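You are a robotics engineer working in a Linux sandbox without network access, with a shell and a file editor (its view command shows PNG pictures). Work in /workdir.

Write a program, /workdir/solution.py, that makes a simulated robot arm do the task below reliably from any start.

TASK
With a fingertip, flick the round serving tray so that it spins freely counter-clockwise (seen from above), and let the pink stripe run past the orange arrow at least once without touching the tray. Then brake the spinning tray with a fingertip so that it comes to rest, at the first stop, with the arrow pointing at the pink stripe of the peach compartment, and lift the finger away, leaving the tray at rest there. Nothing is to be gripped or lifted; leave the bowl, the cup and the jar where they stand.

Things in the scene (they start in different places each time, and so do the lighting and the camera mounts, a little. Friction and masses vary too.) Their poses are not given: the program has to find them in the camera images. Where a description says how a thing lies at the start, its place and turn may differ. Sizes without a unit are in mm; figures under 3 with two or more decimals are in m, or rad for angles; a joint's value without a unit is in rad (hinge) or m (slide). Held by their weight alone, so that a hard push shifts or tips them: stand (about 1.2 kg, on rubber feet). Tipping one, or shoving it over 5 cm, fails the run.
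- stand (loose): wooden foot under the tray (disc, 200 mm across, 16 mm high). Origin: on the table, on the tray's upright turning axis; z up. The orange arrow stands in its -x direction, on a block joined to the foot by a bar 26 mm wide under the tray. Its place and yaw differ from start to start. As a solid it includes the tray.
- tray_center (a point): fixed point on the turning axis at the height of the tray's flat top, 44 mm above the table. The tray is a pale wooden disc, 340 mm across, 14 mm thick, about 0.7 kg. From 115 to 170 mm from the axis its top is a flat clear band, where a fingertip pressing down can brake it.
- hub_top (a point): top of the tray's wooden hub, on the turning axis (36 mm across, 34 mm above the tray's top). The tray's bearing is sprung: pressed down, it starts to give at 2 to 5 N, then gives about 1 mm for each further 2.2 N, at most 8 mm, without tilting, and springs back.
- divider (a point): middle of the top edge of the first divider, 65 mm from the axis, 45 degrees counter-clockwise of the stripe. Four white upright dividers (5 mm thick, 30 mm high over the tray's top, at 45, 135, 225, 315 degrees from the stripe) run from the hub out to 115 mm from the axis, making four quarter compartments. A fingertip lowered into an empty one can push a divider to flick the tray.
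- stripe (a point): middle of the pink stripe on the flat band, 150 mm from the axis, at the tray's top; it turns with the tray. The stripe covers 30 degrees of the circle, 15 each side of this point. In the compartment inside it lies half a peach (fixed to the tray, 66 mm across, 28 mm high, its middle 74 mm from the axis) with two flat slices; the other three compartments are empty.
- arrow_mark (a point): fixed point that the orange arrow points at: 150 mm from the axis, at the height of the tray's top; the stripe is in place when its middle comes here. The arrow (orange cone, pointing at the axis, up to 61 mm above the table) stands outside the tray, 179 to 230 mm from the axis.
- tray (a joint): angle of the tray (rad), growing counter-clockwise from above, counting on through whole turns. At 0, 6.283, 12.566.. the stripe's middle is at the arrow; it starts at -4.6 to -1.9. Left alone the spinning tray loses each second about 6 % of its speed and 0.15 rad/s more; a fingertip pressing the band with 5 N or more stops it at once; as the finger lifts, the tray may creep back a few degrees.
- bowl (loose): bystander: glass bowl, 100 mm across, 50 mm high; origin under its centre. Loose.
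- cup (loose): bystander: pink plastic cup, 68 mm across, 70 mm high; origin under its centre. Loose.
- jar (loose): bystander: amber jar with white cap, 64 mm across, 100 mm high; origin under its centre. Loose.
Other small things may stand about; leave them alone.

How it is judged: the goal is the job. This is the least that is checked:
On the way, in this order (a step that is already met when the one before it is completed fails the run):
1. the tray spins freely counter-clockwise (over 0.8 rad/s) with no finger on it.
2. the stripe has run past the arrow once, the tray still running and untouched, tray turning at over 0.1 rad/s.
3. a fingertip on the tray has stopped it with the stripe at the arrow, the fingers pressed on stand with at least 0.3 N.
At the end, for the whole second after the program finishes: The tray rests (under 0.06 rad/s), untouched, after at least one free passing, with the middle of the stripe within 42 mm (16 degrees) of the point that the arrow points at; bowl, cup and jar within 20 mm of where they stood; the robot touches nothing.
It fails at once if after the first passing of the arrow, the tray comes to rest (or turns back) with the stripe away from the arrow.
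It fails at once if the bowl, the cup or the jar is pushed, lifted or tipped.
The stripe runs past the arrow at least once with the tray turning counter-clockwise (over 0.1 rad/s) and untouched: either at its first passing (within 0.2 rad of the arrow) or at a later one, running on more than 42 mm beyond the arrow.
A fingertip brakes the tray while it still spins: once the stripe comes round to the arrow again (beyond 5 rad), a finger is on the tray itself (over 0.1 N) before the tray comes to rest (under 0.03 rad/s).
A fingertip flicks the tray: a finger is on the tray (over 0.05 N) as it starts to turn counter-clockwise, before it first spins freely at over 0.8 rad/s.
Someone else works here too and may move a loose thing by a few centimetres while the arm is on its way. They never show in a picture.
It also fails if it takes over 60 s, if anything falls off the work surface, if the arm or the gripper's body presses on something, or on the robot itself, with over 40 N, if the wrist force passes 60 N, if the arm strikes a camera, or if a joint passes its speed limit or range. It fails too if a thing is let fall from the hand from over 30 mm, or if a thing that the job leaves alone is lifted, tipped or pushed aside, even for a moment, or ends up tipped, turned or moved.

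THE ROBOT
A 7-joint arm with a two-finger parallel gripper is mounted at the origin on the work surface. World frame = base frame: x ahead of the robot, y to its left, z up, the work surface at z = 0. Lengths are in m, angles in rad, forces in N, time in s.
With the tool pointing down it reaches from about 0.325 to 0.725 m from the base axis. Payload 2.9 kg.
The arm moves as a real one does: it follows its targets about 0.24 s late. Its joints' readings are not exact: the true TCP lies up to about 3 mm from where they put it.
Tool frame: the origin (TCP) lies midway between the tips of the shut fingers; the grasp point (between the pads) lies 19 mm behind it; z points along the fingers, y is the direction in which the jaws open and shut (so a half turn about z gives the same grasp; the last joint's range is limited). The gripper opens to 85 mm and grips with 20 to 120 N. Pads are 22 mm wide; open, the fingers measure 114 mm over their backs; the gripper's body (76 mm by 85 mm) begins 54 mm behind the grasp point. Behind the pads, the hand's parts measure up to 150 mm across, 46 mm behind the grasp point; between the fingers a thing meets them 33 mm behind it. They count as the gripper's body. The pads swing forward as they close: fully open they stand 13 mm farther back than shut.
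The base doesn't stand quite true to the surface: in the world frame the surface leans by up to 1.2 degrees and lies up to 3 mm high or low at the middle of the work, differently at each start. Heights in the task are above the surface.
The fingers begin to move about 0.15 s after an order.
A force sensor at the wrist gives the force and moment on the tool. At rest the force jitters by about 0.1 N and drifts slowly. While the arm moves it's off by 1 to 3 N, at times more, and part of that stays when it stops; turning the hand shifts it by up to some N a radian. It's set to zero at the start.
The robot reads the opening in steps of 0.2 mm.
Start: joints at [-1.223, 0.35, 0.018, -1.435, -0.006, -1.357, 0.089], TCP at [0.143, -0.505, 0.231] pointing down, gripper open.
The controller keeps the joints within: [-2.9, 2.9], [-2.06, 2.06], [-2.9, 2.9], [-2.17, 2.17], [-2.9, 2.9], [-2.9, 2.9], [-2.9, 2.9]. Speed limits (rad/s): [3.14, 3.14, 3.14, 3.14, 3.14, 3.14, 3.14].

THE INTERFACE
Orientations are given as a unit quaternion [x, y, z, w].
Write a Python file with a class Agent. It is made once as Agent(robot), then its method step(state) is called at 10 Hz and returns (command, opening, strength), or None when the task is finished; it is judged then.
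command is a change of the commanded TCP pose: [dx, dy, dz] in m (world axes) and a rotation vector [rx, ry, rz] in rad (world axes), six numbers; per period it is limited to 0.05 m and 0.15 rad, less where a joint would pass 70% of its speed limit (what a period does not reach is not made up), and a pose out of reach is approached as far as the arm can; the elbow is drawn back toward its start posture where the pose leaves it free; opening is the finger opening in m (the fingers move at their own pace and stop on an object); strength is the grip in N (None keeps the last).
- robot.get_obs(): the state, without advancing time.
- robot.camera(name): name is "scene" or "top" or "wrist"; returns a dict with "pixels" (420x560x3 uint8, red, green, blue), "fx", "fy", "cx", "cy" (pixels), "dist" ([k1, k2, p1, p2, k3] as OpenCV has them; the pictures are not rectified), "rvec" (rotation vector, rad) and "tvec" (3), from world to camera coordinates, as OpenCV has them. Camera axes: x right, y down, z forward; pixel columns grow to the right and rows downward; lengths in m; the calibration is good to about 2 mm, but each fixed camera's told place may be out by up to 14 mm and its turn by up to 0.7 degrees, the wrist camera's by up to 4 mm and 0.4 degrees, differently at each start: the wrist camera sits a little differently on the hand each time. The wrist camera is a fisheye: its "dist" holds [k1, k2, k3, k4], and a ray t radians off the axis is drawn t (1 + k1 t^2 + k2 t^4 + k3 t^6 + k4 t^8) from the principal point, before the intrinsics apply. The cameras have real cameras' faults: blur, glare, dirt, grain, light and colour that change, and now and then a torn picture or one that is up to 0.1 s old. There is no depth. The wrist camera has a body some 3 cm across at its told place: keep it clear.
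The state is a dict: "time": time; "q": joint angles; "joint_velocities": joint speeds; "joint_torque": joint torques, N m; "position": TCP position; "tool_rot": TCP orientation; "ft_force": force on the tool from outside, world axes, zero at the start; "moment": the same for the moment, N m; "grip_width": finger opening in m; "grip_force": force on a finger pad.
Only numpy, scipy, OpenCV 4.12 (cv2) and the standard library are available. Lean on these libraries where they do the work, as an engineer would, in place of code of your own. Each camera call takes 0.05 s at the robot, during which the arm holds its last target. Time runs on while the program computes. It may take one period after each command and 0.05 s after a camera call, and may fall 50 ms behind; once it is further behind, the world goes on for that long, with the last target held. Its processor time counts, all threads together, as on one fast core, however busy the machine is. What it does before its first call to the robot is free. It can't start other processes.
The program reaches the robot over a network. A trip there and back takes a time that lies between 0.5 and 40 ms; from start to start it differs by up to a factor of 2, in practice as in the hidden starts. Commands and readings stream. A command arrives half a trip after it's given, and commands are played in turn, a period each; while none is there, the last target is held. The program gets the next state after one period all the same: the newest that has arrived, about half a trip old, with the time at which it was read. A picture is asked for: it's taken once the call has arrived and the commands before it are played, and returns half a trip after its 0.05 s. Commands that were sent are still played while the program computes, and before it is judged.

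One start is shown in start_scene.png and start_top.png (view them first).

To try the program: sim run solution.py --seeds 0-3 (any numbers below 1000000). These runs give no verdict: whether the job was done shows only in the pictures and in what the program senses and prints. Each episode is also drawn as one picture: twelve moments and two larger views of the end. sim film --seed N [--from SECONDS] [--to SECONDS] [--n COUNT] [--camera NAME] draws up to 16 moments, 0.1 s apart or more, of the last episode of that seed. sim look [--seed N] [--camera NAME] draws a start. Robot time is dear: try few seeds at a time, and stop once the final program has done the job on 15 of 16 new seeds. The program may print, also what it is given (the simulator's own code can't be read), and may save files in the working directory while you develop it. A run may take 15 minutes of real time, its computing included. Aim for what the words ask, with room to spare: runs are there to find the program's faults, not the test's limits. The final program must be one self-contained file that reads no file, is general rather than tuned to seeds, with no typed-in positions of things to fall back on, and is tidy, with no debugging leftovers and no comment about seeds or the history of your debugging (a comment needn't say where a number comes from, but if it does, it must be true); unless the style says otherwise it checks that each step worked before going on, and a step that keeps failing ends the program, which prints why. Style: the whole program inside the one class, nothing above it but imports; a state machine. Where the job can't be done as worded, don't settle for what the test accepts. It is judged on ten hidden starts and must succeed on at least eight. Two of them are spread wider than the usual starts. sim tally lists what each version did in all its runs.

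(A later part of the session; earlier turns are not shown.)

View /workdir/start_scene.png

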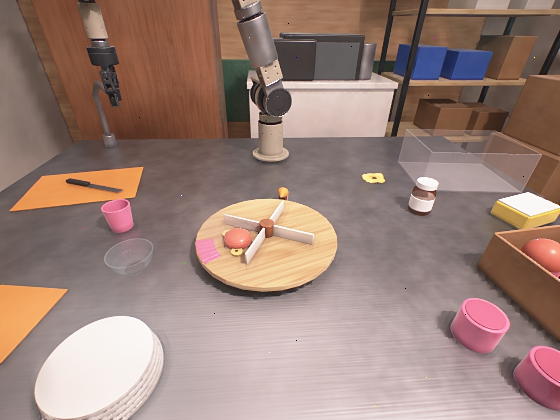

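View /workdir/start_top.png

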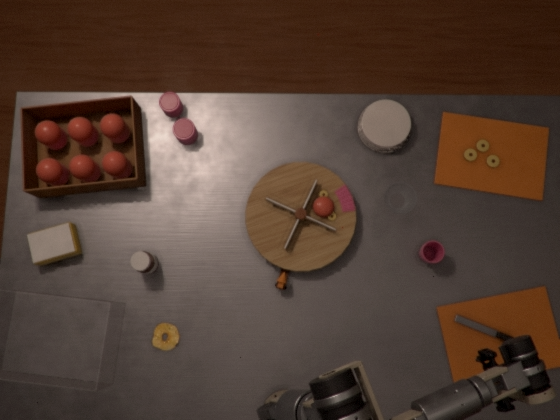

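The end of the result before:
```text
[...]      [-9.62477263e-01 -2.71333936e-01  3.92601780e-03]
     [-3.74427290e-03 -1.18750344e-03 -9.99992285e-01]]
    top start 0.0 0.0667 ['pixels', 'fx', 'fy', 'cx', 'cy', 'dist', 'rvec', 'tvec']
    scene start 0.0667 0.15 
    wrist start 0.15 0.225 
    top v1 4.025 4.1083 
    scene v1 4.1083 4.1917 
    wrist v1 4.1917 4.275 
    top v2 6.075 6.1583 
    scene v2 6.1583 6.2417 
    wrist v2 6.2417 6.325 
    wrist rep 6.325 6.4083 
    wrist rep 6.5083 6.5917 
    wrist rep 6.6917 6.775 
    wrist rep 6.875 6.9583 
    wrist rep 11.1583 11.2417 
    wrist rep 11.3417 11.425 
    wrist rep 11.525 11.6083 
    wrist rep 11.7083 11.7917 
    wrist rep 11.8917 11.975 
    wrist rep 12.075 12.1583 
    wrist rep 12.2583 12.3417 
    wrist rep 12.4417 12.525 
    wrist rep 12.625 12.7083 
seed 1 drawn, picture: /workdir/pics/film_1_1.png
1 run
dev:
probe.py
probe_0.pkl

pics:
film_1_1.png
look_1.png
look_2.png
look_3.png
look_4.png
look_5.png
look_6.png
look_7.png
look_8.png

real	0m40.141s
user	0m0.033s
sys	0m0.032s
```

```bash
cd /workdir; cat > dev/a.py <<'E'
import pickle,numpy as np,cv2
from scipy.spatial.transform import Rotation as R
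np.set_printoptions(precision=4,suppress=True,linewidth=150)
log,pics=pickle.load(open('dev/probe_0.pkl','rb'))
for p in pics[:9]:
    c=p['cam'];Rc=R.from_rotvec(c['rvec']).as_matrix();C=-Rc.T@c['tvec']
    print(p['name'],p['tag'],[round(c[k],1) for k in('fx','fy','cx','cy')],np.array(c['dist']),C,Rc[2])
    if p['name']=='wrist':
        Rt=R.from_quat(p['obs']['tool_rot']).as_matrix();print(Rt.T@(C-p['obs']['position']),'\n',Rt.T@Rc.T)
im=[p['cam']['pixels'][...,::-1] for p in pics[:9]]
cv2.imwrite('m.png',np.vstack([np.hstack(im[i:i+3]) for i in (0,3,6)]))
P=log[0][0]['position'].copy()
for st,c in log:
    print('%.3f'%st['time'],(st['position']-P)*1000,c[:3]*1000,st['position'],st['ft_force'].round(2),round(st['grip_width'],4)); P=P+c[:3]
E
python3 dev/a.py
```

View /workdir/m.png

```text
top start [537.7, 537.7, 285.2, 222.6] [-0.0057  0.      0.      0.      0.    ] [0.3263 0.004  1.6829] [ 0.1365  0.0061 -0.9906]
scene start [288.3, 288.3, 279.5, 209.5] [-0.0091  0.0116  0.      0.      0.    ] [ 1.1614 -0.0684  0.4428] [-0.842   0.1036 -0.5294]
wrist start [232.0, 232.3, 276.4, 208.8] [-0.0184 -0.0012 -0.0013  0.    ] [ 0.1521 -0.5835  0.3713] [-0.0796  0.2897 -0.9538]
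[ 0.0767  0.0129 -0.1432] 
 [[-0.0004 -0.9549 -0.2969]
 [ 1.     -0.0002 -0.0009]
 [ 0.0008 -0.2969  0.9549]]
top v1 [537.7, 537.7, 285.2, 222.6] [-0.0057  0.      0.      0.      0.    ] [0.3263 0.004  1.6829] [ 0.1365  0.0061 -0.9906]
scene v1 [288.3, 288.3, 279.5, 209.5] [-0.0091  0.0116  0.      0.      0.    ] [ 1.1614 -0.0684  0.4428] [-0.842   0.1036 -0.5294]
wrist v1 [232.0, 232.3, 276.4, 208.8] [-0.0184 -0.0012 -0.0013  0.    ] [ 0.5364 -0.0135  0.3962] [-0.297  -0.0015 -0.9549]
[ 0.0766  0.0133 -0.1432] 
 [[-0.0011 -0.9549 -0.2969]
 [ 1.     -0.0009 -0.0008]
 [ 0.0005 -0.2969  0.9549]]
top v2 [537.7, 537.7, 285.2, 222.6] [-0.0057  0.      0.      0.      0.    ] [0.3263 0.004  1.6829] [ 0.1365  0.0061 -0.9906]
scene v2 [288.3, 288.3, 279.5, 209.5] [-0.0091  0.0116  0.      0.      0.    ] [ 1.1614 -0.0684  0.4428] [-0.842   0.1036 -0.5294]
wrist v2 [232.0, 232.3, 276.4, 208.8] [-0.0184 -0.0012 -0.0013  0.    ] [ 0.5353 -0.0116  0.2945] [-0.3006 -0.0015 -0.9537]
[ 0.0764  0.0128 -0.1428] 
 [[-0.0002 -0.9546 -0.2978]
 [ 1.      0.     -0.0008]
 [ 0.0007 -0.2978  0.9546]]
0.000 [0. 0. 0.] [3.0119 2.6207 0.6578] [ 0.1436 -0.5057  0.2284] [0. 0. 0.] 0.0854
0.325 [-2.9727 -2.6157 -0.6475] [8.4752 7.3745 1.851 ] [ 0.1436 -0.5057  0.2284] [0.07 0.12 0.05] 0.0854
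0.425 [-11.4692  -9.9934  -2.4851] [13.0981 11.397   2.8606] [ 0.1436 -0.5057  0.2284] [-0.4  -0.07  0.12] 0.0841
0.525 [-21.9235 -20.6053  -3.9785] [16.8804 14.6881  3.6866] [ 0.1463 -0.5049  0.2298] [-0.47  0.52 -0.12] 0.0709
0.625 [-33.4575 -30.8649  -4.3167] [19.8222 17.2479  4.3291] [ 0.1516 -0.5005  0.2331] [-0.9   0.21 -0.17] 0.0565
0.725 [-42.3512 -38.0686  -6.1544] [21.9235 19.0763  4.788 ] [ 0.1625 -0.4904  0.2356] [-0.63 -0.28 -1.71] 0.0413
0.825 [-49.3295 -44.2058  -7.6597] [23.1843 20.1733  5.0634] [ 0.1775 -0.4775  0.2389] [-0.61 -0.2  -0.41] 0.0255
0.925 [-54.5879 -49.228   -8.7227] [23.6046 20.539   5.1552] [ 0.1954 -0.4623  0.2429] [-1.04 -0.03 -1.  ] 0.0097
1.025 [-57.9394 -52.7102  -9.3892] [23.1843 20.1733  5.0634] [ 0.2157 -0.4453  0.2474] [-0.67 -0.26  0.  ] 0.0
1.125 [-59.1992 -54.2556  -9.641 ] [21.9235 19.0763  4.788 ] [ 0.2376 -0.4267  0.2522] [-0.79 -0.03 -0.39] 0.0
1.225 [-58.353  -53.7939  -9.4416] [19.8222 17.2479  4.3291] [ 0.2604 -0.4071  0.2572] [-0.73  0.43  0.17] 0.0
1.325 [-55.2738 -51.2109  -8.784 ] [16.8804 14.6881  3.6866] [ 0.2833 -0.3873  0.2622] [0.76 0.49 0.66] 0.0
1.425 [-50.5495 -46.2746  -8.1184] [13.0981 11.397   2.8606] [ 0.3049 -0.3677  0.2665] [ 2.41  1.13 -0.52] 0.0
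1.525 [-44.5543 -38.0065  -8.5613] [8.4752 7.3745 1.851 ] [ 0.324  -0.348   0.2689] [0.29 0.67 0.09] 0.0
1.625 [-34.5648 -27.698   -7.1262] [3.0119 2.6207 0.6578] [ 0.3424 -0.3303  0.2722] [-0.19  1.54 -0.83] 0.0
1.725 [-21.2371 -14.9909  -4.1173] [ 1.0193  3.8222 -0.3822] [ 0.3588 -0.315   0.2759] [ 0.47  1.54 -0.17] 0.0
1.825 [-12.6086 -10.922    0.4859] [ 2.8681 10.7556 -1.0756] [ 0.3684 -0.3071  0.2801] [0.98 1.35 1.16] 0.0
1.925 [ -9.4673 -16.4845   4.2491] [ 4.4326 16.6222 -1.6622] [ 0.3744 -0.3019  0.2828] [0.92 0.43 0.55] 0.0
2.025 [-10.1003 -28.3823   6.2081] [ 5.7126 21.4222 -2.1422] [ 0.3782 -0.2972  0.2831] [ 0.19  0.58 -0.31] 0.0
2.125 [-13.0362 -44.8995   7.7968] [ 6.7081 25.1556 -2.5156] [ 0.381  -0.2923  0.2825] [-0.    1.46  0.63] 0.0
2.225 [-19.9591 -59.7662   8.2745] [ 7.4193 27.8222 -2.7822] [ 0.3808 -0.282   0.2805] [ 1.29  0.33 -0.5 ] 0.0
2.325 [-19.839  -67.4995   9.3817] [ 7.8459 29.4222 -2.9422] [ 0.3883 -0.2619  0.2788] [0.92 0.66 0.63] 0.0
2.425 [-20.9427 -74.7942  10.3708] [ 7.9881 29.9556 -2.9956] [ 0.3951 -0.2398  0.2769] [ 0.06 -0.3   0.18] 0.0
2.525 [-21.4302 -79.6257  11.0115] [ 7.8459 29.4222 -2.9422] [ 0.4026 -0.2146  0.2745] [-0.25  1.59  1.28] 0.0
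2.625 [-21.2976 -81.7693  11.3149] [ 7.4193 27.8222 -2.7822] [ 0.4105 -0.1874  0.2719] [0.63 1.23 1.28] 0.0
2.725 [-20.5522 -81.1096  11.295 ] [ 6.7081 25.1556 -2.5156] [ 0.4187 -0.1589  0.2691] [ 0.84 -0.58  1.01] 0.0
2.825 [-19.1824 -77.4171  10.9266] [ 5.7126 21.4222 -2.1422] [ 0.4268 -0.13    0.2662] [0.16 0.58 0.77] 0.0
2.925 [-17.1463 -70.1171  10.1925] [ 4.4326 16.6222 -1.6622] [ 0.4345 -0.1013  0.2633] [-0.13  0.79  0.39] 0.0
3.025 [-14.5811 -58.5947  10.3387] [ 2.8681 10.7556 -1.0756] [ 0.4415 -0.0732  0.2618] [ 0.66  0.24 -0.28] 0.0
3.125 [-11.2374 -42.1673  10.4643] [ 1.0193  3.8222 -0.3822] [ 0.4477 -0.046   0.2608] [0.89 0.48 1.24] 0.0
3.225 [ -7.5393 -25.309    8.2658] [0. 0. 0.] [ 0.4525 -0.0253  0.2583] [ 1.67  1.37 -0.71] 0.0
3.325 [ -5.7872 -11.5653   5.5039] [0. 0. 0.] [ 0.4542 -0.0116  0.2555] [ 0.09  2.21 -0.33] 0.0
3.425 [-3.8207 -2.8067  3.8731] [0. 0. 0.] [ 0.4562 -0.0028  0.2539] [1.19 2.41 0.14] 0.0
3.525 [-2.1748 -0.303   3.375 ] [0. 0. 0.] [ 0.4578 -0.0003  0.2534] [-0.04  1.5  -0.17] 0.0
3.625 [-1.2565  0.2859  3.0895] [0. 0. 0.] [0.4587 0.0003 0.2531] [ 0.59  1.32 -0.31] 0.0
3.725 [-0.7212  0.0933  2.9873] [0. 0. 0.] [0.4593 0.0001 0.253 ] [ 0.6   1.46 -0.28] 0.0
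3.825 [-0.4364 -0.5305  2.9817] [0. 0. 0.] [ 0.4596 -0.0005  0.253 ] [ 0.41  1.43 -0.29] 0.0
3.925 [-0.298  -1.3801  3.0268] [0. 0. 0.] [ 0.4597 -0.0014  0.253 ] [ 0.11  1.34 -0.28] 0.0
4.025 [-0.2933 -1.965   3.0416] [-0.  -0.  -2.8] [ 0.4597 -0.002   0.253 ] [ 0.    1.34 -0.05] 0.0
4.375 [-0.2117 -0.0001  5.7233] [-0.  -0.  -7.6] [ 0.4598 -0.      0.2529] [0.34 1.39 0.17] 0.0
4.475 [-0.1586  0.2826 12.9647] [ -0.   -0.  -11.2] [0.4598 0.0003 0.2526] [0.12 1.25 0.04] 0.0
4.575 [ 1.0683  0.5372 23.1656] [ -0.   -0.  -13.6] [0.4611 0.0005 0.2516] [0.57 1.22 0.35] 0.0
4.675 [ 2.0954  0.6778 32.059 ] [ -0.   -0.  -14.8] [0.4621 0.0007 0.2469] [0.64 0.66 0.17] 0.0
4.775 [ 1.474   0.6358 37.3185] [ -0.   -0.  -14.8] [0.4615 0.0006 0.2373] [0.5  0.93 0.48] 0.0
4.875 [ 0.9942  0.7244 40.1422] [ -0.   -0.  -13.6] [0.461  0.0007 0.2253] [0.71 1.25 0.5 ] 0.0
4.975 [ 0.8861  0.9094 40.5123] [ -0.   -0.  -11.2] [0.4609 0.0009 0.2121] [0.04 0.83 0.76] 0.0
5.075 [ 0.8589  1.1417 37.8984] [-0.  -0.  -7.6] [0.4609 0.0011 0.1983] [-0.21  1.53 -0.02] 0.0
5.175 [ 0.7651  1.3614 32.1091] [-0.  -0.  -2.8] [0.4608 0.0014 0.1849] [0.17 0.73 0.18] 0.0
5.275 [ 0.5947  1.5158 23.0833] [0. 0. 0.] [0.4606 0.0015 0.1731] [ 0.6   0.86 -0.51] 0.0
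5.375 [ 0.2861  1.7845 13.9652] [0. 0. 0.] [0.4603 0.0018 0.164 ] [ 0.07  1.05 -0.91] 0.0
5.475 [0.2254 2.4845 8.3532] [0. 0. 0.] [0.4602 0.0025 0.1584] [ 0.23  1.1  -0.18] 0.0
5.575 [0.4575 3.749  5.5071] [0. 0. 0.] [0.4605 0.0037 0.1555] [ 0.9   1.69 -0.09] 0.0
5.675 [0.309  2.0078 4.2402] [0. 0. 0.] [0.4603 0.002  0.1542] [ 0.31  1.25 -0.08] 0.0
5.775 [0.156  0.8756 3.5788] [0. 0. 0.] [0.4602 0.0009 0.1536] [0.31 1.05 0.16] 0.0
5.875 [-0.3752  0.7951  2.9477] [0. 0. 0.] [0.4596 0.0008 0.1529] [0.2  1.16 0.07] 0.0
5.975 [-0.9531  0.6752  2.4159] [0. 0. 0.] [0.459  0.0007 0.1524] [-0.09  1.23  0.03] 0.0
6.075 [-1.5393  0.5993  1.9447] [0. 0. 0.] [0.4585 0.0006 0.1519] [0.37 1.07 0.33] 0.0
6.508 [-0.696   0.654   2.5171] [0. 0. 0.] [0.4593 0.0007 0.1525] [0.34 1.2  0.02] 0.0
6.692 [-0.3476  0.667   2.7567] [0. 0. 0.] [0.4597 0.0007 0.1528] [0.23 1.28 0.21] 0.0
6.875 [-0.2023  0.6807  2.8454] [0. 0. 0.] [0.4598 0.0007 0.1528] [0.33 1.39 0.05] 0.0
7.058 [-0.1356  0.6975  2.8811] [ 0. 25.  0.] [0.4599 0.0007 0.1529] [0.33 1.36 0.01] 0.0
7.158 [ -0.1163 -24.3028   2.8903] [ 0. 25.  0.] [0.4599 0.0007 0.1529] [ 0.32  1.26 -0.05] 0.0
7.258 [  0.0215 -48.4358   2.897 ] [ 0. 25.  0.] [0.46   0.0016 0.1529] [ 0.18  0.94 -0.08] 0.0
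7.358 [ -0.1281 -64.7494   2.9908] [ 0. 25.  0.] [0.4599 0.0103 0.153 ] [-1.2   0.86  0.34] 0.0
7.458 [  0.83   -67.2353   2.8731] [ 0. 25.  0.] [0.4608 0.0328 0.1529] [0.82 0.66 1.25] 0.0
7.558 [  1.7185 -66.8776   2.6905] [0. 0. 0.] [0.4617 0.0581 0.1527] [-0.4   0.74 -0.24] 0.0
7.658 [  1.9147 -41.3543   2.7169] [0. 0. 0.] [0.4619 0.0836 0.1527] [-0.45  0.11  0.59] 0.0
7.758 [  0.9983 -17.5456   2.6798] [0. 0. 0.] [0.461  0.1075 0.1527] [-0.01  2.04  1.59] 0.0
7.858 [ 0.9483 -7.6483  2.7291] [0. 0. 0.] [0.4609 0.1174 0.1527] [-0.2   1.92 -0.16] 0.0
7.958 [ 0.3411 -2.2228  2.7414] [0. 0. 0.] [0.4603 0.1228 0.1527] [0.71 1.65 0.39] 0.0
8.058 [-0.02    0.8108  2.7632] [0. 0. 0.] [0.46   0.1258 0.1528] [-0.01  1.95  0.16] 0.0
8.158 [0.0406 0.7411 2.8381] [0. 0. 0.] [0.46   0.1257 0.1528] [0.49 1.27 0.1 ] 0.0
8.258 [0.1903 0.3481 2.9318] [0. 0. 0.] [0.4602 0.1253 0.1529] [0.21 1.22 0.1 ] 0.0
8.358 [ 0.3416 -0.068   3.0145] [0. 0. 0.] [0.4603 0.1249 0.153 ] [0.22 1.14 0.07] 0.0
8.458 [ 0.4436 -0.3195  3.0753] [0. 0. 0.] [0.4604 0.1247 0.1531] [0.28 1.31 0.04] 0.0
8.558 [0.2031 0.0919 3.    ] [  0. -25.   0.] [0.4602 0.1251 0.153 ] [0.17 1.26 0.06] 0.0
8.658 [ 0.0789 25.3121  2.9619] [  0. -25.   0.] [0.4601 0.1253 0.153 ] [0.16 1.41 0.06] 0.0
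8.758 [ 0.2224 47.2965  2.9587] [  0. -25.   0.] [0.4602 0.1223 0.153 ] [ 0.47  2.19 -0.13] 0.0
8.858 [ 2.1395 59.8476  2.7958] [  0. -25.   0.] [0.4621 0.1098 0.1528] [0.44 1.03 0.62] 0.0
8.958 [ 2.4109 65.1759  2.1884] [  0. -25.   0.] [0.4624 0.0902 0.1522] [-0.17  1.64 -0.03] 0.0
9.058 [ 2.8655 67.6084  2.1262] [0. 0. 0.] [0.4629 0.0676 0.1521] [ 1.46  0.85 -0.67] 0.0
9.158 [ 3.1585 43.6501  2.1433] [0. 0. 0.] [0.4632 0.0437 0.1521] [0.15 1.47 0.5 ] 0.0
9.258 [ 3.1535 20.3795  2.1522] [0. 0. 0.] [0.4632 0.0204 0.1522] [0.82 1.45 0.34] 0.0
9.358 [0.875  3.4475 2.506 ] [0. 0. 0.] [0.4609 0.0034 0.1525] [-0.85 -1.68  0.27] 0.0
9.458 [0.8581 4.4629 2.1702] [0. 0. 0.] [0.4609 0.0045 0.1522] [ 0.1   1.01 -0.3 ] 0.0
9.558 [0.57   6.9045 2.4236] [0. 0. 0.] [0.4606 0.0069 0.1524] [0.52 1.6  0.3 ] 0.0
9.658 [0.2585 5.3837 2.7183] [0. 0. 0.] [0.4603 0.0054 0.1527] [0.28 0.85 0.11] 0.0
9.758 [0.0656 2.8473 2.8849] [0. 0. 0.] [0.4601 0.0028 0.1529] [0.34 1.17 0.4 ] 0.0
9.858 [-0.0195  1.772   2.9414] [0. 0. 0.] [0.46   0.0018 0.1529] [0.25 1.38 0.15] 0.0
9.958 [-0.0775  1.3187  2.9543] [0. 0. 0.] [0.4599 0.0013 0.153 ] [0.06 1.26 0.  ] 0.0
10.058 [-0.1309  0.8288  2.9787] [  0.   0. -12.] [0.4599 0.0008 0.153 ] [0.36 1.34 0.12] 0.0
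10.158 [-0.1743  0.3888 14.9998] [0. 0. 0.] [0.4598 0.0004 0.153 ] [0.16 1.18 0.21] 0.0
10.258 [ 0.2432  0.0006 14.0261] [0. 0. 0.] [0.4602 0.     0.152 ] [0.71 1.12 0.51] 0.0
10.358 [ 0.2651 -0.314  10.9361] [0. 0. 0.] [ 0.4603 -0.0003  0.1489] [0.73 1.05 0.31] 0.0
10.458 [ 0.0864 -0.1136  7.5753] [0. 0. 0.] [ 0.4601 -0.0001  0.1456] [0.49 1.26 0.27] 0.0
10.558 [0.01   0.1485 5.4309] [0. 0. 0.] [0.46   0.0001 0.1434] [ 0.3   1.08 -0.29] 0.0
10.658 [-0.0358  0.3816  4.2178] [0. 0. 0.] [0.46   0.0004 0.1422] [0.27 1.23 0.08] 0.0
10.758 [-0.0735  0.5475  3.5662] [0. 0. 0.] [0.4599 0.0005 0.1416] [ 0.27  1.32 -0.09] 0.0
10.858 [-0.1006  0.6493  3.2301] [0. 0. 0.] [0.4599 0.0006 0.1412] [0.43 1.34 0.18] 0.0
10.958 [-0.1456  0.6987  3.041 ] [0. 0. 0.] [0.4599 0.0007 0.141 ] [0.52 1.35 0.26] 0.0
11.058 [-0.2068  0.71    2.9217] [0. 0. 0.] [0.4598 0.0007 0.1409] [0.4  1.27 0.13] 0.0
11.158 [-0.2744  0.7072  2.842 ] [ 0.  0. 12.] [0.4597 0.0007 0.1408] [ 0.54  1.27 -0.05] 0.0
11.342 [-0.3821  0.6803 -9.2522] [0. 0. 0.] [0.4596 0.0007 0.1407] [0.45 1.25 0.01] 0.0
11.525 [-2.8832  0.4675 -7.9891] [0. 0. 0.] [0.4571 0.0005 0.142 ] [ 0.02  0.68 -0.69] 0.0
11.708 [-1.2313  0.6703 -1.2384] [0. 0. 0.] [0.4588 0.0007 0.1488] [ 0.28  0.84 -0.05] 0.0
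11.892 [-0.577   0.7181  1.5665] [0. 0. 0.] [0.4594 0.0007 0.1516] [0.27 1.32 0.23] 0.0
12.075 [-0.3176  0.7097  2.4865] [0. 0. 0.] [0.4597 0.0007 0.1525] [ 0.45  1.17 -0.16] 0.0
12.258 [-0.205   0.6769  2.7815] [0. 0. 0.] [0.4598 0.0007 0.1528] [0.34 1.27 0.06] 0.0
12.442 [-0.1607  0.6384  2.8818] [0. 0. 0.] [0.4598 0.0006 0.1529] [0.4  1.07 0.12] 0.0
12.625 [-0.1305  0.5967  2.9492] [0. 0. 0.] [0.4599 0.0006 0.1529] [0.33 1.18 0.14] 0.0
```

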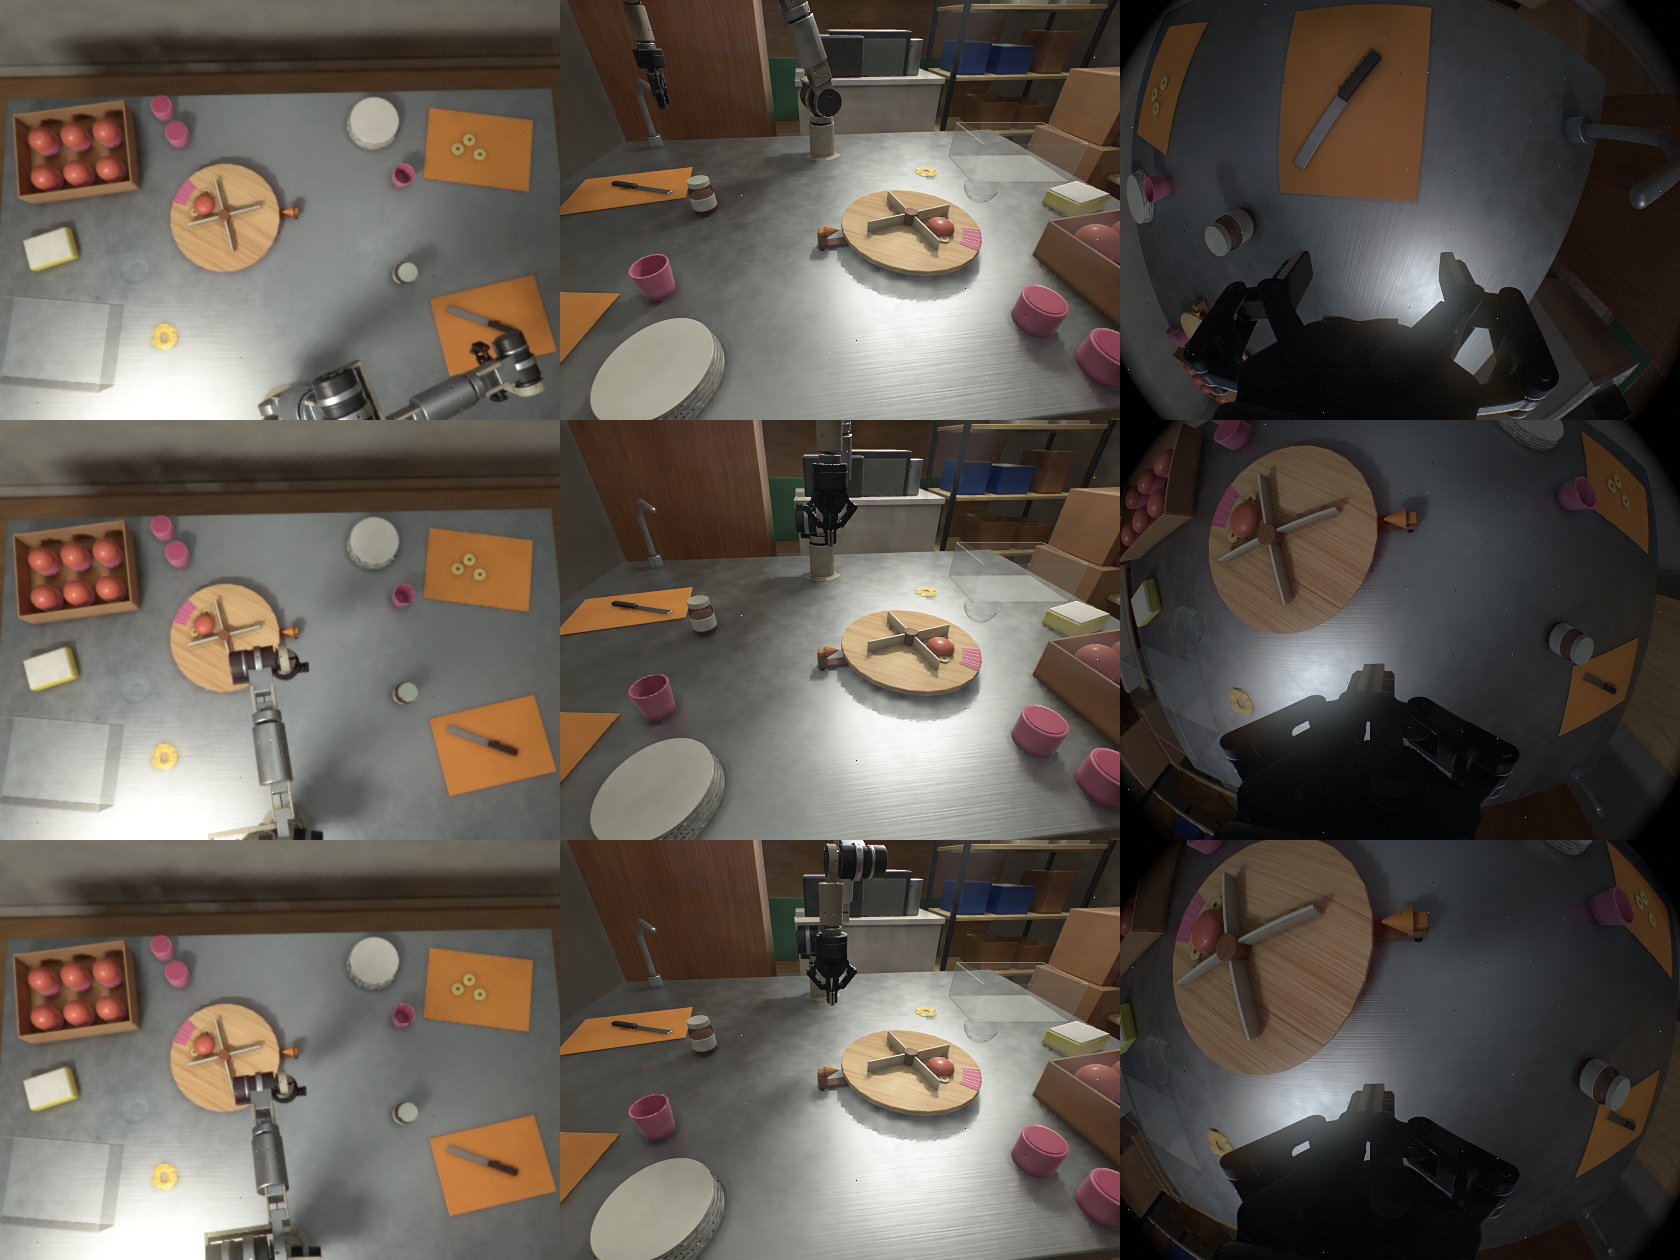

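```bash
cd /workdir; cat > solution.py <<'E'
import cv2
import numpy as np
from scipy.ndimage import gaussian_filter1d, uniform_filter1d
from scipy.optimize import least_squares
from scipy.spatial.transform import Rotation


class Agent:
    """Flicks the serving tray, lets it run, and brakes it with the stripe at the arrow.

    A state machine. Each state is a method that may queue arm motion and returns the
    next state, which runs once that motion has been played:

    locate -> survey -> reach_band -> feel_band -> reach_divider -> lower -> flick
           -> track -> brake -> hold -> verify -> done

    A failed check before the tray spins leads back to `locate`, a few times at most.
    A bearing is an angle about the tray's axis, counter-clockwise from world x.
    """

    PERIOD = 0.1
    EXPOSURE = 0.05
    TIME_LIMIT = 56.0
    MAX_RETRIES = 3
    REACH = (0.35, 0.70)
    GRIP = 60.0

    # The tray, as the task describes it.
    TRAY_RADIUS = 0.170
    TRAY_TOP = 0.044
    TRAY_THICKNESS = 0.014
    STRIPE_WIDTH = 30                               # degrees
    PUSHABLE = np.radians([135.0, 225.0, 315.0])    # dividers with an empty compartment behind
    DRAG = 0.06                                     # 1/s
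    FRICTION = 0.15                                 # rad/s^2
    TOLERANCE = np.radians(16.0)

    # The hand. Heights are of the fingertip over the tray's top.
    TIP_HALF_SIZE = np.array([0.011, 0.007])        # shut fingers, along tool x and y
    CAMERA_AHEAD = 0.077                            # wrist camera, along tool x
    SURVEY_HEIGHT = 0.21
    TRAVEL_HEIGHT = 0.06
    FEEL_HEIGHT = 0.018

    # The flick: a straight stroke past the axis that rises as it ends.
    FLICK_SPIN = 3.3                                # rad/s
    FLICK_HEIGHT = 0.013
    FLICK_RADIUS = 0.080                            # the stroke's distance from the axis
    FLICK_RUN = 0.054                               # from its start to its nearest point
    FLICK_GAP = 0.012                               # from its start to the divider
    FLICK_PACE = (0.4, 0.8, 1.0, 1.0, 0.9, 0.5, 0.1)
    FLICK_RISE = (0.0, 0.0, 0.0, 0.15, 0.35, 0.35, 0.15)
    RELEASE_DELAY = 0.55                            # from the first command to the release

    # The brake.
    BRAKE_RADIUS = 0.140
    HOVER_HEIGHT = 0.007
    PRESS_DEPTH = 0.0035
    PRESS_SPEED = 0.05
    PRESS_LAG = 0.36                                # from the order to touch to the stop
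    TOUCH_FORCE = 2.0
    HOLD_FORCE = (5.0, 12.0)
    SLOWEST_PASS = 0.7                              # rad/s

    def __init__(self, robot):
        self.robot = robot
        self.obs = None
        self.state = self.locate
        self.queue = []             # commands still to be played, one a period
        self.target = None          # position that the queued commands end at
        self.facing = None          # bearing of tool x
        self.retries = 0
        self.ticks = 0              # calls of the present state so far

    def step(self, state):
        self.obs = state
        if state["time"] > self.TIME_LIMIT and self.state != self.done:
            self.state = self.give_up("out of time in state " + self.state.__name__)
        while not self.queue:
            if self.state == self.done:
                return None
            following = self.state()
            self.ticks = self.ticks + 1 if following == self.state else 0
            self.state = following
        return self.queue.pop(0), 0.0, self.GRIP

    # ------------------------------------------------------------------ states

    def locate(self):
        """Find the tray with a fixed camera and bring the wrist camera over it."""
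        for name in ("top", "scene"):
            self.centre = self.find_tray(self.look(name), np.zeros(2), self.REACH[1] + 0.1)
            if self.centre is not None:
                break
        else:
            return self.retry("no tray in the fixed cameras' pictures")
        if self.facing is None:
            self.facing = self.bearing(self.centre)
        self.top = self.TRAY_TOP
        self.go_to_survey()
        return self.survey

    def survey(self):
        """Measure axis, arrow and stripe from above, then go over the braking spot."""
        wrist, scene = self.look("wrist"), self.look("scene")
        centre = self.find_tray(wrist, self.centre, 0.08)
        if centre is None:
            return self.retry("no tray under the wrist camera")
        self.centre = centre
        self.arrow = self.find_arrow(wrist, centre)
        self.stripe = self.find_stripe(wrist, centre)
        if self.arrow is None or self.stripe is None:
            return self.retry("the arrow or the stripe is not to be seen")
        # The scene camera's mounting error makes it see the axis at a place of its own.
        self.scene_centre = self.find_tray(scene, centre, 0.06)
        if self.scene_centre is None:
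            return self.retry("the scene camera does not show the tray")
        print("survey: axis %s, stripe %.2f rad before the arrow"
              % (centre.round(3), (self.arrow - self.stripe) % (2 * np.pi)))

        side = self.choose_brake_side()
        self.spot = centre + self.BRAKE_RADIUS * self.unit(side)
        self.facing = side + np.pi
        self.move(self.spot, self.TRAVEL_HEIGHT)
        self.wait(4)
        return self.reach_band

    def reach_band(self):
        """Come down to just over the band, provided the tray has stayed put."""
        if not self.tray_unmoved():
            return self.retry("the tray is no longer where it was surveyed")
        self.resync()
        self.move(self.spot, self.FEEL_HEIGHT)
        self.wait(5)
        return self.feel_band

    def feel_band(self):
        """Touch the resting tray lightly to learn the exact height of the braking spot."""
        if self.ticks == 0:
            self.tare()
        height = self.obs["position"][2]
        if self.load() < self.TOUCH_FORCE:
            if height < self.TRAY_TOP - self.FEEL_HEIGHT:
                return self.retry("no tray under the fingertip")
            self.shift([0.0, 0.0, -0.0008])
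            return self.feel_band
        self.top = height
        self.shift([0.0, 0.0, 0.006])
        self.move(self.spot, self.TRAVEL_HEIGHT)
        if not self.plan_flick():
            return self.retry("no divider within reach")
        self.move(self.stroke_start, self.TRAVEL_HEIGHT)
        self.wait(4)
        return self.reach_divider

    def reach_divider(self):
        """Over the compartment: check both the arm's place and the tray's."""
        if not self.tray_unmoved():
            return self.retry("the tray has moved since the survey")
        self.resync()
        if np.linalg.norm(self.target[:2] - self.stroke_start) > 0.012:
            return self.retry("the arm did not reach the compartment")
        self.move(self.stroke_start, 0.040)
        self.wait(2)
        return self.lower

    def lower(self):
        """Lower the fingertip behind the divider, stopping if it lands on anything."""
        if self.ticks == 0:
            self.tare()
        if self.load() > 2 * self.TOUCH_FORCE:
            return self.retry("the fingertip met something in the compartment")
        remaining = self.target[2] - self.top - self.FLICK_HEIGHT
        if remaining < 1e-6 and abs(self.obs["position"][2] - self.target[2]) < 0.002:
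            return self.flick
        if self.ticks > 25:
            return self.retry("the fingertip did not get down into the compartment")
        self.shift([0.0, 0.0, -min(remaining, 0.003)])
        return self.lower

    def flick(self):
        """Strike the divider, rise clear of the next one, and go to hover over the band."""
        if not self.tray_unmoved():
            return self.retry("the tray moved as the fingertip came down")
        self.release_time = self.obs["time"] + self.RELEASE_DELAY
        self.sightings = []
        stride = self.FLICK_SPIN * self.FLICK_RADIUS * self.PERIOD * self.stroke_direction
        for pace, rise in zip(self.FLICK_PACE, self.FLICK_RISE):
            self.shift([*(pace * stride), rise * (self.TRAVEL_HEIGHT - self.FLICK_HEIGHT)])
        self.move(self.spot, self.TRAVEL_HEIGHT)
        self.wait(1)
        self.move(self.spot, self.HOVER_HEIGHT)
        return self.track

    def track(self):
        """Watch the stripe until the passing at which to brake is about to come."""
        for name, centre in (("scene", self.scene_centre), ("wrist", self.centre)):
            picture = self.look(name)
            stripe = self.find_stripe(picture, centre)
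            if stripe is not None:
                self.sightings.append((picture["time"] - self.release_time, stripe - self.arrow))
        self.wait(1)
        spin = self.fit_spin()
        if spin is None:
            if self.ticks > 20:
                return self.give_up("lost sight of the stripe")
            return self.track

        now = self.obs["time"] - self.release_time
        ahead = now + np.arange(0.0, 30.0, 0.01)
        angle, speed = self.coast(spin, ahead)
        if speed[0] < 0.05:
            if angle[0] < 0:
                return self.retry("the flick did not carry the stripe to the arrow")
            return self.give_up("the tray ran down before it could be braked")

        # The next passing that there is time to brake at, the very first one excepted.
        lead = self.PRESS_LAG + self.HOVER_HEIGHT / self.PRESS_SPEED + self.PERIOD
        turns = max(1, np.ceil(np.interp(now + lead - 0.2, ahead, angle) / (2 * np.pi)))
        goal = 2 * np.pi * turns
        if angle[-1] < goal:
            return self.track
        arrival = np.searchsorted(angle, goal)
        if ahead[arrival] - now > lead + 0.35:
            return self.track
        # A slower passing is braked more exactly: wait for it if it is sure to come.
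        angle_later, speed_later = self.coast([angle[0], speed[0], 1.2 * spin[2]], ahead - now)
        if np.interp(goal + 2 * np.pi, angle_later, speed_later) > self.SLOWEST_PASS:
            return self.track
        print("flicked to %.2f rad/s; braking at passing %d, at %.2f rad/s"
              % (spin[1], turns + 1, speed[arrival]))
        self.touch_order_time = self.release_time + ahead[arrival] - self.PRESS_LAG
        self.resync()
        self.tare()
        return self.brake

    def brake(self):
        """Come down on a ramp that is timed to stop the stripe at the arrow."""
        early = self.touch_order_time - self.obs["time"] - self.PERIOD
        height = self.top + max(self.PRESS_SPEED * early, -self.PRESS_DEPTH)
        self.shift([0.0, 0.0, min(height - self.target[2], 0.0)])
        return self.brake if self.PRESS_SPEED * early > -self.PRESS_DEPTH else self.hold

    def hold(self):
        """Keep a firm, bounded pressure until the tray has surely stopped, then lift."""
        if self.ticks == 0:
            self.firm_ticks = 0
        load = self.load()
        low, high = self.HOLD_FORCE
        self.firm_ticks += load >= low
        if self.firm_ticks >= 5:
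            for rise in (0.001, 0.002, 0.003, 0.004, 0.005):
                self.shift([0.0, 0.0, rise])
            self.move(self.spot, self.TRAVEL_HEIGHT)
            self.go_to_survey()
            return self.verify
        if self.ticks > 25:
            return self.give_up("the fingertip found no firm hold on the band")
        deeper = load < low and self.ticks >= 4
        self.shift([0.0, 0.0, 0.0005 * (int(load > high) - int(deeper))])
        return self.hold

    def verify(self):
        """Check from above that the tray rests with the stripe at the arrow."""
        if self.ticks == 0:
            self.offsets = []
        picture = self.look("wrist")
        centre = self.find_tray(picture, self.centre, 0.05)
        stripe = None if centre is None else self.find_stripe(picture, centre)
        if stripe is not None:
            self.offsets.append(self.wrap(stripe - self.arrow))
        if len(self.offsets) < 2:
            if self.ticks > 4:
                return self.give_up("cannot see the stripe to check the result")
            self.wait(5)
            return self.verify
        first, last = self.offsets
        if abs(self.wrap(last - first)) > 0.04:
            return self.give_up("the tray is still turning")
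        if abs(last) > self.TOLERANCE:
            return self.give_up("the stripe stopped %+.0f degrees from the arrow" % np.degrees(last))
        print("done: the stripe rests %+.1f degrees from the arrow" % np.degrees(last))
        return self.done

    def done(self):
        """The final state."""
        return self.done

    def retry(self, reason):
        self.retries += 1
        if self.retries > self.MAX_RETRIES:
            return self.give_up(reason)
        print("starting over:", reason)
        self.withdraw()
        return self.locate

    def give_up(self, reason):
        print("giving up:", reason)
        self.withdraw()
        return self.done

    # ---------------------------------------------------------------- planning

    def choose_brake_side(self):
        """Bearing of the braking spot: within reach, toward the base, clear of the arrow."""
        turns = np.radians(np.arange(-90, 91, 5))
        sides = self.bearing(-self.centre) + turns
        spots = self.centre + self.BRAKE_RADIUS * self.unit(sides)
        near_arrow = np.maximum(0.0, np.radians(45) - np.abs(self.wrap(sides - self.arrow)))
        return sides[np.argmin(np.abs(turns) + 3 * near_arrow + 100 * self.overreach(spots))]

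    def plan_flick(self):
        """Pick the divider whose stroke is within reach and ends nearest the braking spot."""
        axes = self.unit(self.facing + np.array([0.0, np.pi / 2]))
        length = sum(self.FLICK_PACE) * self.FLICK_SPIN * self.FLICK_RADIUS * self.PERIOD
        sweep = np.arctan2(self.FLICK_RUN - self.FLICK_GAP, self.FLICK_RADIUS)
        strokes = []
        for divider in self.stripe + self.PUSHABLE:
            outward, along = self.unit(divider + sweep + np.array([0.0, np.pi / 2]))
            leading_corner = (np.sign(axes @ along) * self.TIP_HALF_SIZE) @ axes
            start = self.centre + self.FLICK_RADIUS * outward - self.FLICK_RUN * along - leading_corner
            end = start + length * along
            excess = self.overreach(np.array([start, end])).max()
            strokes.append((np.linalg.norm(end - self.spot) + 20 * excess, excess, sweep, start, along))
        _, excess, sweep, self.stroke_start, self.stroke_direction = min(strokes, key=lambda s: s[0])
        self.release_angle = sweep - (self.arrow - self.stripe) % (2 * np.pi)
        return excess < 0.025

    def overreach(self, points):
        distance = np.linalg.norm(points, axis=-1)
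        return np.abs(distance - np.clip(distance, *self.REACH))

    def coast(self, spin, time):
        """Angle and speed of the free tray; spin = (angle, speed, friction scale) at time 0."""
        angle, speed, scale = spin
        rate, offset = self.DRAG * scale, self.FRICTION / self.DRAG
        time = np.minimum(time, np.log1p(speed / offset) / rate)
        decay = np.exp(-rate * time)
        return (angle + (speed + offset) * (1 - decay) / rate - offset * time,
                (speed + offset) * decay - offset)

    def fit_spin(self):
        """Fit `coast` to the sightings, discounting late or torn pictures; None if unsure."""
        if len(self.sightings) < 5:
            return None
        time, seen = np.array(self.sightings).T
        speeds = np.arange(0.01, 2 * self.FLICK_SPIN, 0.02)
        misses = seen - self.coast([self.release_angle, speeds[:, None], 1.0], time)[0]
        agreement = np.exp(1j * misses).mean(axis=1)
        best = np.argmax(np.abs(agreement) + 0.02 * agreement.real)
        guess = [self.release_angle + np.angle(agreement[best]), speeds[best], 1.0]

        def residuals(spin):
            priors = [(spin[0] - self.release_angle) / 0.4, (spin[2] - 1.0) / 0.25]
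            return np.r_[self.wrap(seen - self.coast(spin, time)[0]) / 0.04, priors]

        fit = least_squares(residuals, guess, loss="cauchy", max_nfev=25,
                            bounds=([-np.inf, 0.0, 0.4], [np.inf, np.inf, 2.5]))
        good = np.abs(fit.fun[:-2]) < 3.0
        return fit.x if good.sum() >= 5 and good.mean() > 0.5 else None

    # ------------------------------------------------------------------ vision

    def look(self, name):
        picture = dict(self.robot.camera(name))
        self.obs = self.robot.get_obs()
        picture["time"] = self.obs["time"] - self.EXPOSURE
        picture["fisheye"] = name == "wrist"
        picture["pixels"] = cv2.GaussianBlur(picture["pixels"], (0, 0), 0.7).astype(np.float32)
        return picture

    @staticmethod
    def sample(picture, xy, z):
        """Colours that the picture shows at a 2-D array of world points; black outside it."""
        points = np.dstack([xy, np.broadcast_to(z, xy.shape[:2])]).reshape(-1, 1, 3)
        matrix = np.array([[picture["fx"], 0, picture["cx"]], [0, picture["fy"], picture["cy"]], [0, 0, 1]])
        rvec, tvec, dist = (np.asarray(picture[key], float) for key in ("rvec", "tvec", "dist"))
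        project = cv2.fisheye.projectPoints if picture["fisheye"] else cv2.projectPoints
        pixels = project(points, rvec, tvec, matrix, dist)[0].reshape(xy.shape).astype(np.float32)
        return cv2.remap(picture["pixels"], pixels, None, cv2.INTER_LINEAR)

    def sample_rings(self, picture, centre, radii, bearings, z):
        """Colours around the axis, indexed by bearing and then radius."""
        return self.sample(picture, centre + self.unit(bearings)[:, None] * radii[:, None], z)

    @staticmethod
    def warmth(colours):
        """High for wood, pink and orange, near zero for grey, whatever the brightness."""
        return (colours[..., 0] - colours[..., 1:].min(axis=-1)) / (colours.sum(axis=-1) + 30.0)

    def find_tray(self, picture, around, distance):
        """The axis of a warm disc of the tray's size within `distance` of a place, or None."""
        cell = 0.008
        margin = int((self.TRAY_RADIUS + 0.04) / cell)
        cells = margin + int(distance / cell)
        offsets = cell * (np.mgrid[-cells:cells + 1, -cells:cells + 1].transpose(1, 2, 0))
        colours = self.sample(picture, around + offsets, self.TRAY_TOP)
        warmth = self.warmth(colours)
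        table = np.percentile(warmth[colours.any(axis=-1)], 30)
        warm = np.clip((warmth - table) / 0.12, 0, 1).astype(np.float32)

        radius = cell * np.hypot(*np.mgrid[-margin:margin + 1, -margin:margin + 1]) - self.TRAY_RADIUS
        inside, outside = (radius > -0.045) & (radius < -0.005), (radius > 0.010) & (radius < 0.040)
        template = (inside / inside.sum() - outside / outside.sum()).astype(np.float32)
        _, score, _, (column, row) = cv2.minMaxLoc(cv2.matchTemplate(warm, template, cv2.TM_CCORR))
        if score < 0.5:
            return None
        return self.fit_rim(picture, around + offsets[row + margin, column + margin])

    def fit_rim(self, picture, centre):
        """Refine the axis by fitting a circle to the tray's outline; None if it is no circle."""
        bearings = np.radians(np.arange(0, 360, 4))
        normals = self.unit(bearings)
        design = np.c_[normals, np.ones(len(bearings))]
        camera = -Rotation.from_rotvec(picture["rvec"]).inv().apply(picture["tvec"])
        # Where the tray's side faces the camera, the outline is its lower edge.
        side_shows = normals @ (camera[:2] - centre) > self.TRAY_RADIUS
        z = self.TRAY_TOP - self.TRAY_THICKNESS * side_shows[:, None]
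        for span in (0.024, 0.014):
            offsets = np.arange(-span, span, 0.001)
            colours = self.sample_rings(picture, centre, self.TRAY_RADIUS + offsets, bearings, z)
            edges = offsets[gaussian_filter1d(self.warmth(colours), 2.0, axis=1, order=1).argmin(axis=1)]
            fit = least_squares(lambda x: design @ x - edges, np.zeros(3), jac=lambda x: design.copy(),
                                loss="cauchy", f_scale=0.002)
            centre = centre + fit.x[:2]
        return centre if np.mean(np.abs(fit.fun) < 0.005) > 0.6 else None

    def find_stripe(self, picture, centre):
        """Bearing of the stripe's middle, or None unless its whole width shows."""
        colours = self.sample_rings(picture, centre, np.linspace(0.132, 0.160, 8),
                                    np.radians(np.arange(360)), self.TRAY_TOP)
        wood = self.warmth(colours) > 0.08
        if wood.mean() < 0.2:
            return None
        # Pink has both more red and more blue, against its green, than the wood has.
        tint = np.log((colours[..., [0, 2]] + 8.0) / (colours[..., [1]] + 8.0))
        tint -= np.median(tint[wood], axis=0)
        pink = np.clip(np.minimum(tint[..., 0], tint[..., 1] / 2), 0, None).mean(axis=1)
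        window = uniform_filter1d(pink, self.STRIPE_WIDTH, mode="wrap")
        peak = window.argmax()
        around = peak + np.arange(-self.STRIPE_WIDTH, self.STRIPE_WIDTH + 1)
        stripe = around[uniform_filter1d(pink, 3, mode="wrap")[around % 360] > window[peak] / 2]
        if window[peak] < 0.06 or not 0.8 < len(stripe) / self.STRIPE_WIDTH < 1.35:
            return None
        return np.radians(stripe.mean())

    def find_arrow(self, picture, centre):
        """Bearing of the narrow orange thing just outside the rim, or None."""
        colours = self.sample_rings(picture, centre, np.linspace(0.185, 0.215, 11),
                                    np.radians(np.arange(360)), self.TRAY_TOP)
        orange = ((colours[..., 0] - colours[..., 2]) / (colours.sum(axis=-1) + 30.0)).mean(axis=1)
        window = uniform_filter1d(orange, 7, mode="wrap")
        contrast = window - np.maximum(np.roll(window, 11), np.roll(window, -11))
        peak = contrast.argmax()
        if contrast[peak] < 0.08:
            return None
        around = peak + np.arange(-8, 9)
        weights = np.clip(orange[around % 360] - window[peak] + contrast[peak] / 2, 0, None)
        return np.radians(np.average(around, weights=weights))

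    def tray_unmoved(self):
        """Whether the scene camera shows axis and stripe as surveyed; one bad picture is excused."""
        for _ in range(2):
            picture = self.look("scene")
            centre = self.find_tray(picture, self.scene_centre, 0.06)
            if centre is not None and np.linalg.norm(centre - self.scene_centre) < 0.006:
                stripe = self.find_stripe(picture, centre)
                if stripe is None or abs(self.wrap(stripe - self.stripe)) < 0.1:
                    return True
        return False

    # ------------------------------------------------------------------ motion

    def shift(self, translation, rotation=(0.0, 0.0, 0.0)):
        self.queue.append(np.r_[translation, rotation])
        self.target = self.target + translation

    def wait(self, periods):
        self.queue += [np.zeros(6)] * periods

    def resync(self):
        """Reckon further moves from the pose that the resting arm really has."""
        self.target = np.array(self.obs["position"], float)
        self.attitude = Rotation.from_quat(self.obs["tool_rot"])

    def move(self, xy, height):
        """Queue a smooth straight move to a height over the tray, tool down and `facing`."""
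        travel = np.r_[xy, self.top + height] - self.target
        attitude = Rotation.from_euler("xz", [np.pi, self.facing])
        turn = (attitude * self.attitude.inv()).as_rotvec()
        self.attitude = attitude
        distance = np.linalg.norm(travel)
        periods = int(np.ceil(max(2, 20 * np.sqrt(distance), distance / 0.022, np.linalg.norm(turn) / 0.08)))
        for share in np.diff(1 - np.cos(np.linspace(0, np.pi, periods + 1))) / 2:
            self.shift(share * travel, share * turn)

    def go_to_survey(self):
        if self.target is None:
            self.resync()
        self.move(self.centre - self.CAMERA_AHEAD * self.unit(self.facing), self.SURVEY_HEIGHT)
        self.wait(6)

    def withdraw(self):
        """Drop what is queued and rise straight up, clear of the tray."""
        self.queue = []
        self.resync()
        rise = max(0.0, self.TRAY_TOP + 2 * self.TRAVEL_HEIGHT - self.target[2])
        for _ in range(8):
            self.shift([0.0, 0.0, rise / 8])

    def tare(self):
        self.zero_force = self.obs["ft_force"][2]

    def load(self):
        return self.obs["ft_force"][2] - self.zero_force

    @staticmethod
    def unit(bearing):
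        return np.stack([np.cos(bearing), np.sin(bearing)], axis=-1)

    @staticmethod
    def bearing(vector):
        return np.arctan2(vector[1], vector[0])

    @staticmethod
    def wrap(angle):
        return (angle + np.pi) % (2 * np.pi) - np.pi
E
cat > dev/v.py <<'E'
import sys,pickle,time,numpy as np,cv2
sys.path.insert(0,'.')
from solution import Agent
np.set_printoptions(precision=4,suppress=True,linewidth=150)
log,pics=pickle.load(open('dev/probe_0.pkl','rb'))
class Rb:
    def camera(s,n): return s.c
    def get_obs(s): return {'time':0}
r=Rb();a=Agent(r)
c0=None
for p in pics[:11]:
    r.c=p['cam'];t=time.time();pic=a.look(p['name'])
    c=a.find_tray(pic,np.zeros(2),0.8) if p['tag']=='start' else a.find_tray(pic,c0,0.08)
    if c0 is None:c0=c
    t1=time.time()-t
    print(p['name'],p['tag'],c,'%.3f'%t1,None if c is None else (a.find_stripe(pic,c),a.find_arrow(pic,c)),'%.3f'%(time.time()-t-t1))
for i in range(1,7):
    r.c=dict(pics[0]['cam']);r.c['pixels']=cv2.imread(f'pics/look_{i}.png')[...,::-1].copy();pic=a.look('top')
    c=a.find_tray(pic,np.zeros(2),0.8);print(i,c,a.find_stripe(pic,c),a.find_arrow(pic,c))
im=pics[7]['cam']['pixels'][100:180,230:310,::-1]
cv2.imwrite('m.png',np.hstack([cv2.resize(cv2.convertScaleAbs(i,alpha=2),(640,640),interpolation=cv2.INTER_CUBIC) for i in (im,pics[8]['cam']['pixels'][230:330,205:305,::-1])]))
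E
python3 dev/v.py
```

View /workdir/m.png

```text
top start [0.5765 0.2006] 0.358 (np.float64(1.0210176124166828), np.float64(4.7576660180695205)) 0.004
scene start [0.6023 0.1714] 0.351 (np.float64(1.0297442586766545), np.float64(4.779562050439816)) 0.004
wrist start None 0.054 None 0.000
top v1 [0.5763 0.2005] 0.014 (np.float64(1.0210176124166828), np.float64(4.758930399567707)) 0.004
scene v1 [0.6024 0.1714] 0.015 (np.float64(1.0297442586766545), np.float64(4.778867588643397)) 0.004
wrist v1 [0.5878 0.1857] 0.013 (np.float64(1.0210176124166828), np.float64(4.75823564213853)) 0.003
top v2 [0.5761 0.2   ] 0.015 (np.float64(1.0210176124166828), np.float64(4.759350706360281)) 0.004
scene v2 [0.6022 0.1715] 0.015 (np.float64(1.0297442586766545), np.float64(4.779483778862483)) 0.004
wrist v2 [0.5878 0.1861] 0.012 (np.float64(1.0122909661567112), np.float64(4.75169660420998)) 0.003
wrist rep [0.5878 0.1861] 0.012 (np.float64(1.0122909661567112), np.float64(4.752153734341788)) 0.003
wrist rep [0.5877 0.186 ] 0.013 (np.float64(1.0122909661567112), np.float64(4.753381346356322)) 0.003
1 [0.5765 0.2005] 1.0210176124166828 4.757628420566263
2 [ 0.4653 -0.0909] 4.991641660703783 1.6954993755562944
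3 [ 0.5842 -0.0471] 5.45415391248228 3.4918234714360348
4 [ 0.5713 -0.0543] 5.323254218582705 2.0144619624713607
5 [ 0.5687 -0.0156] 4.468042885105484 2.637854707104302
6 [ 0.5858 -0.0876] 1.0210176124166828 2.951702673231538
```

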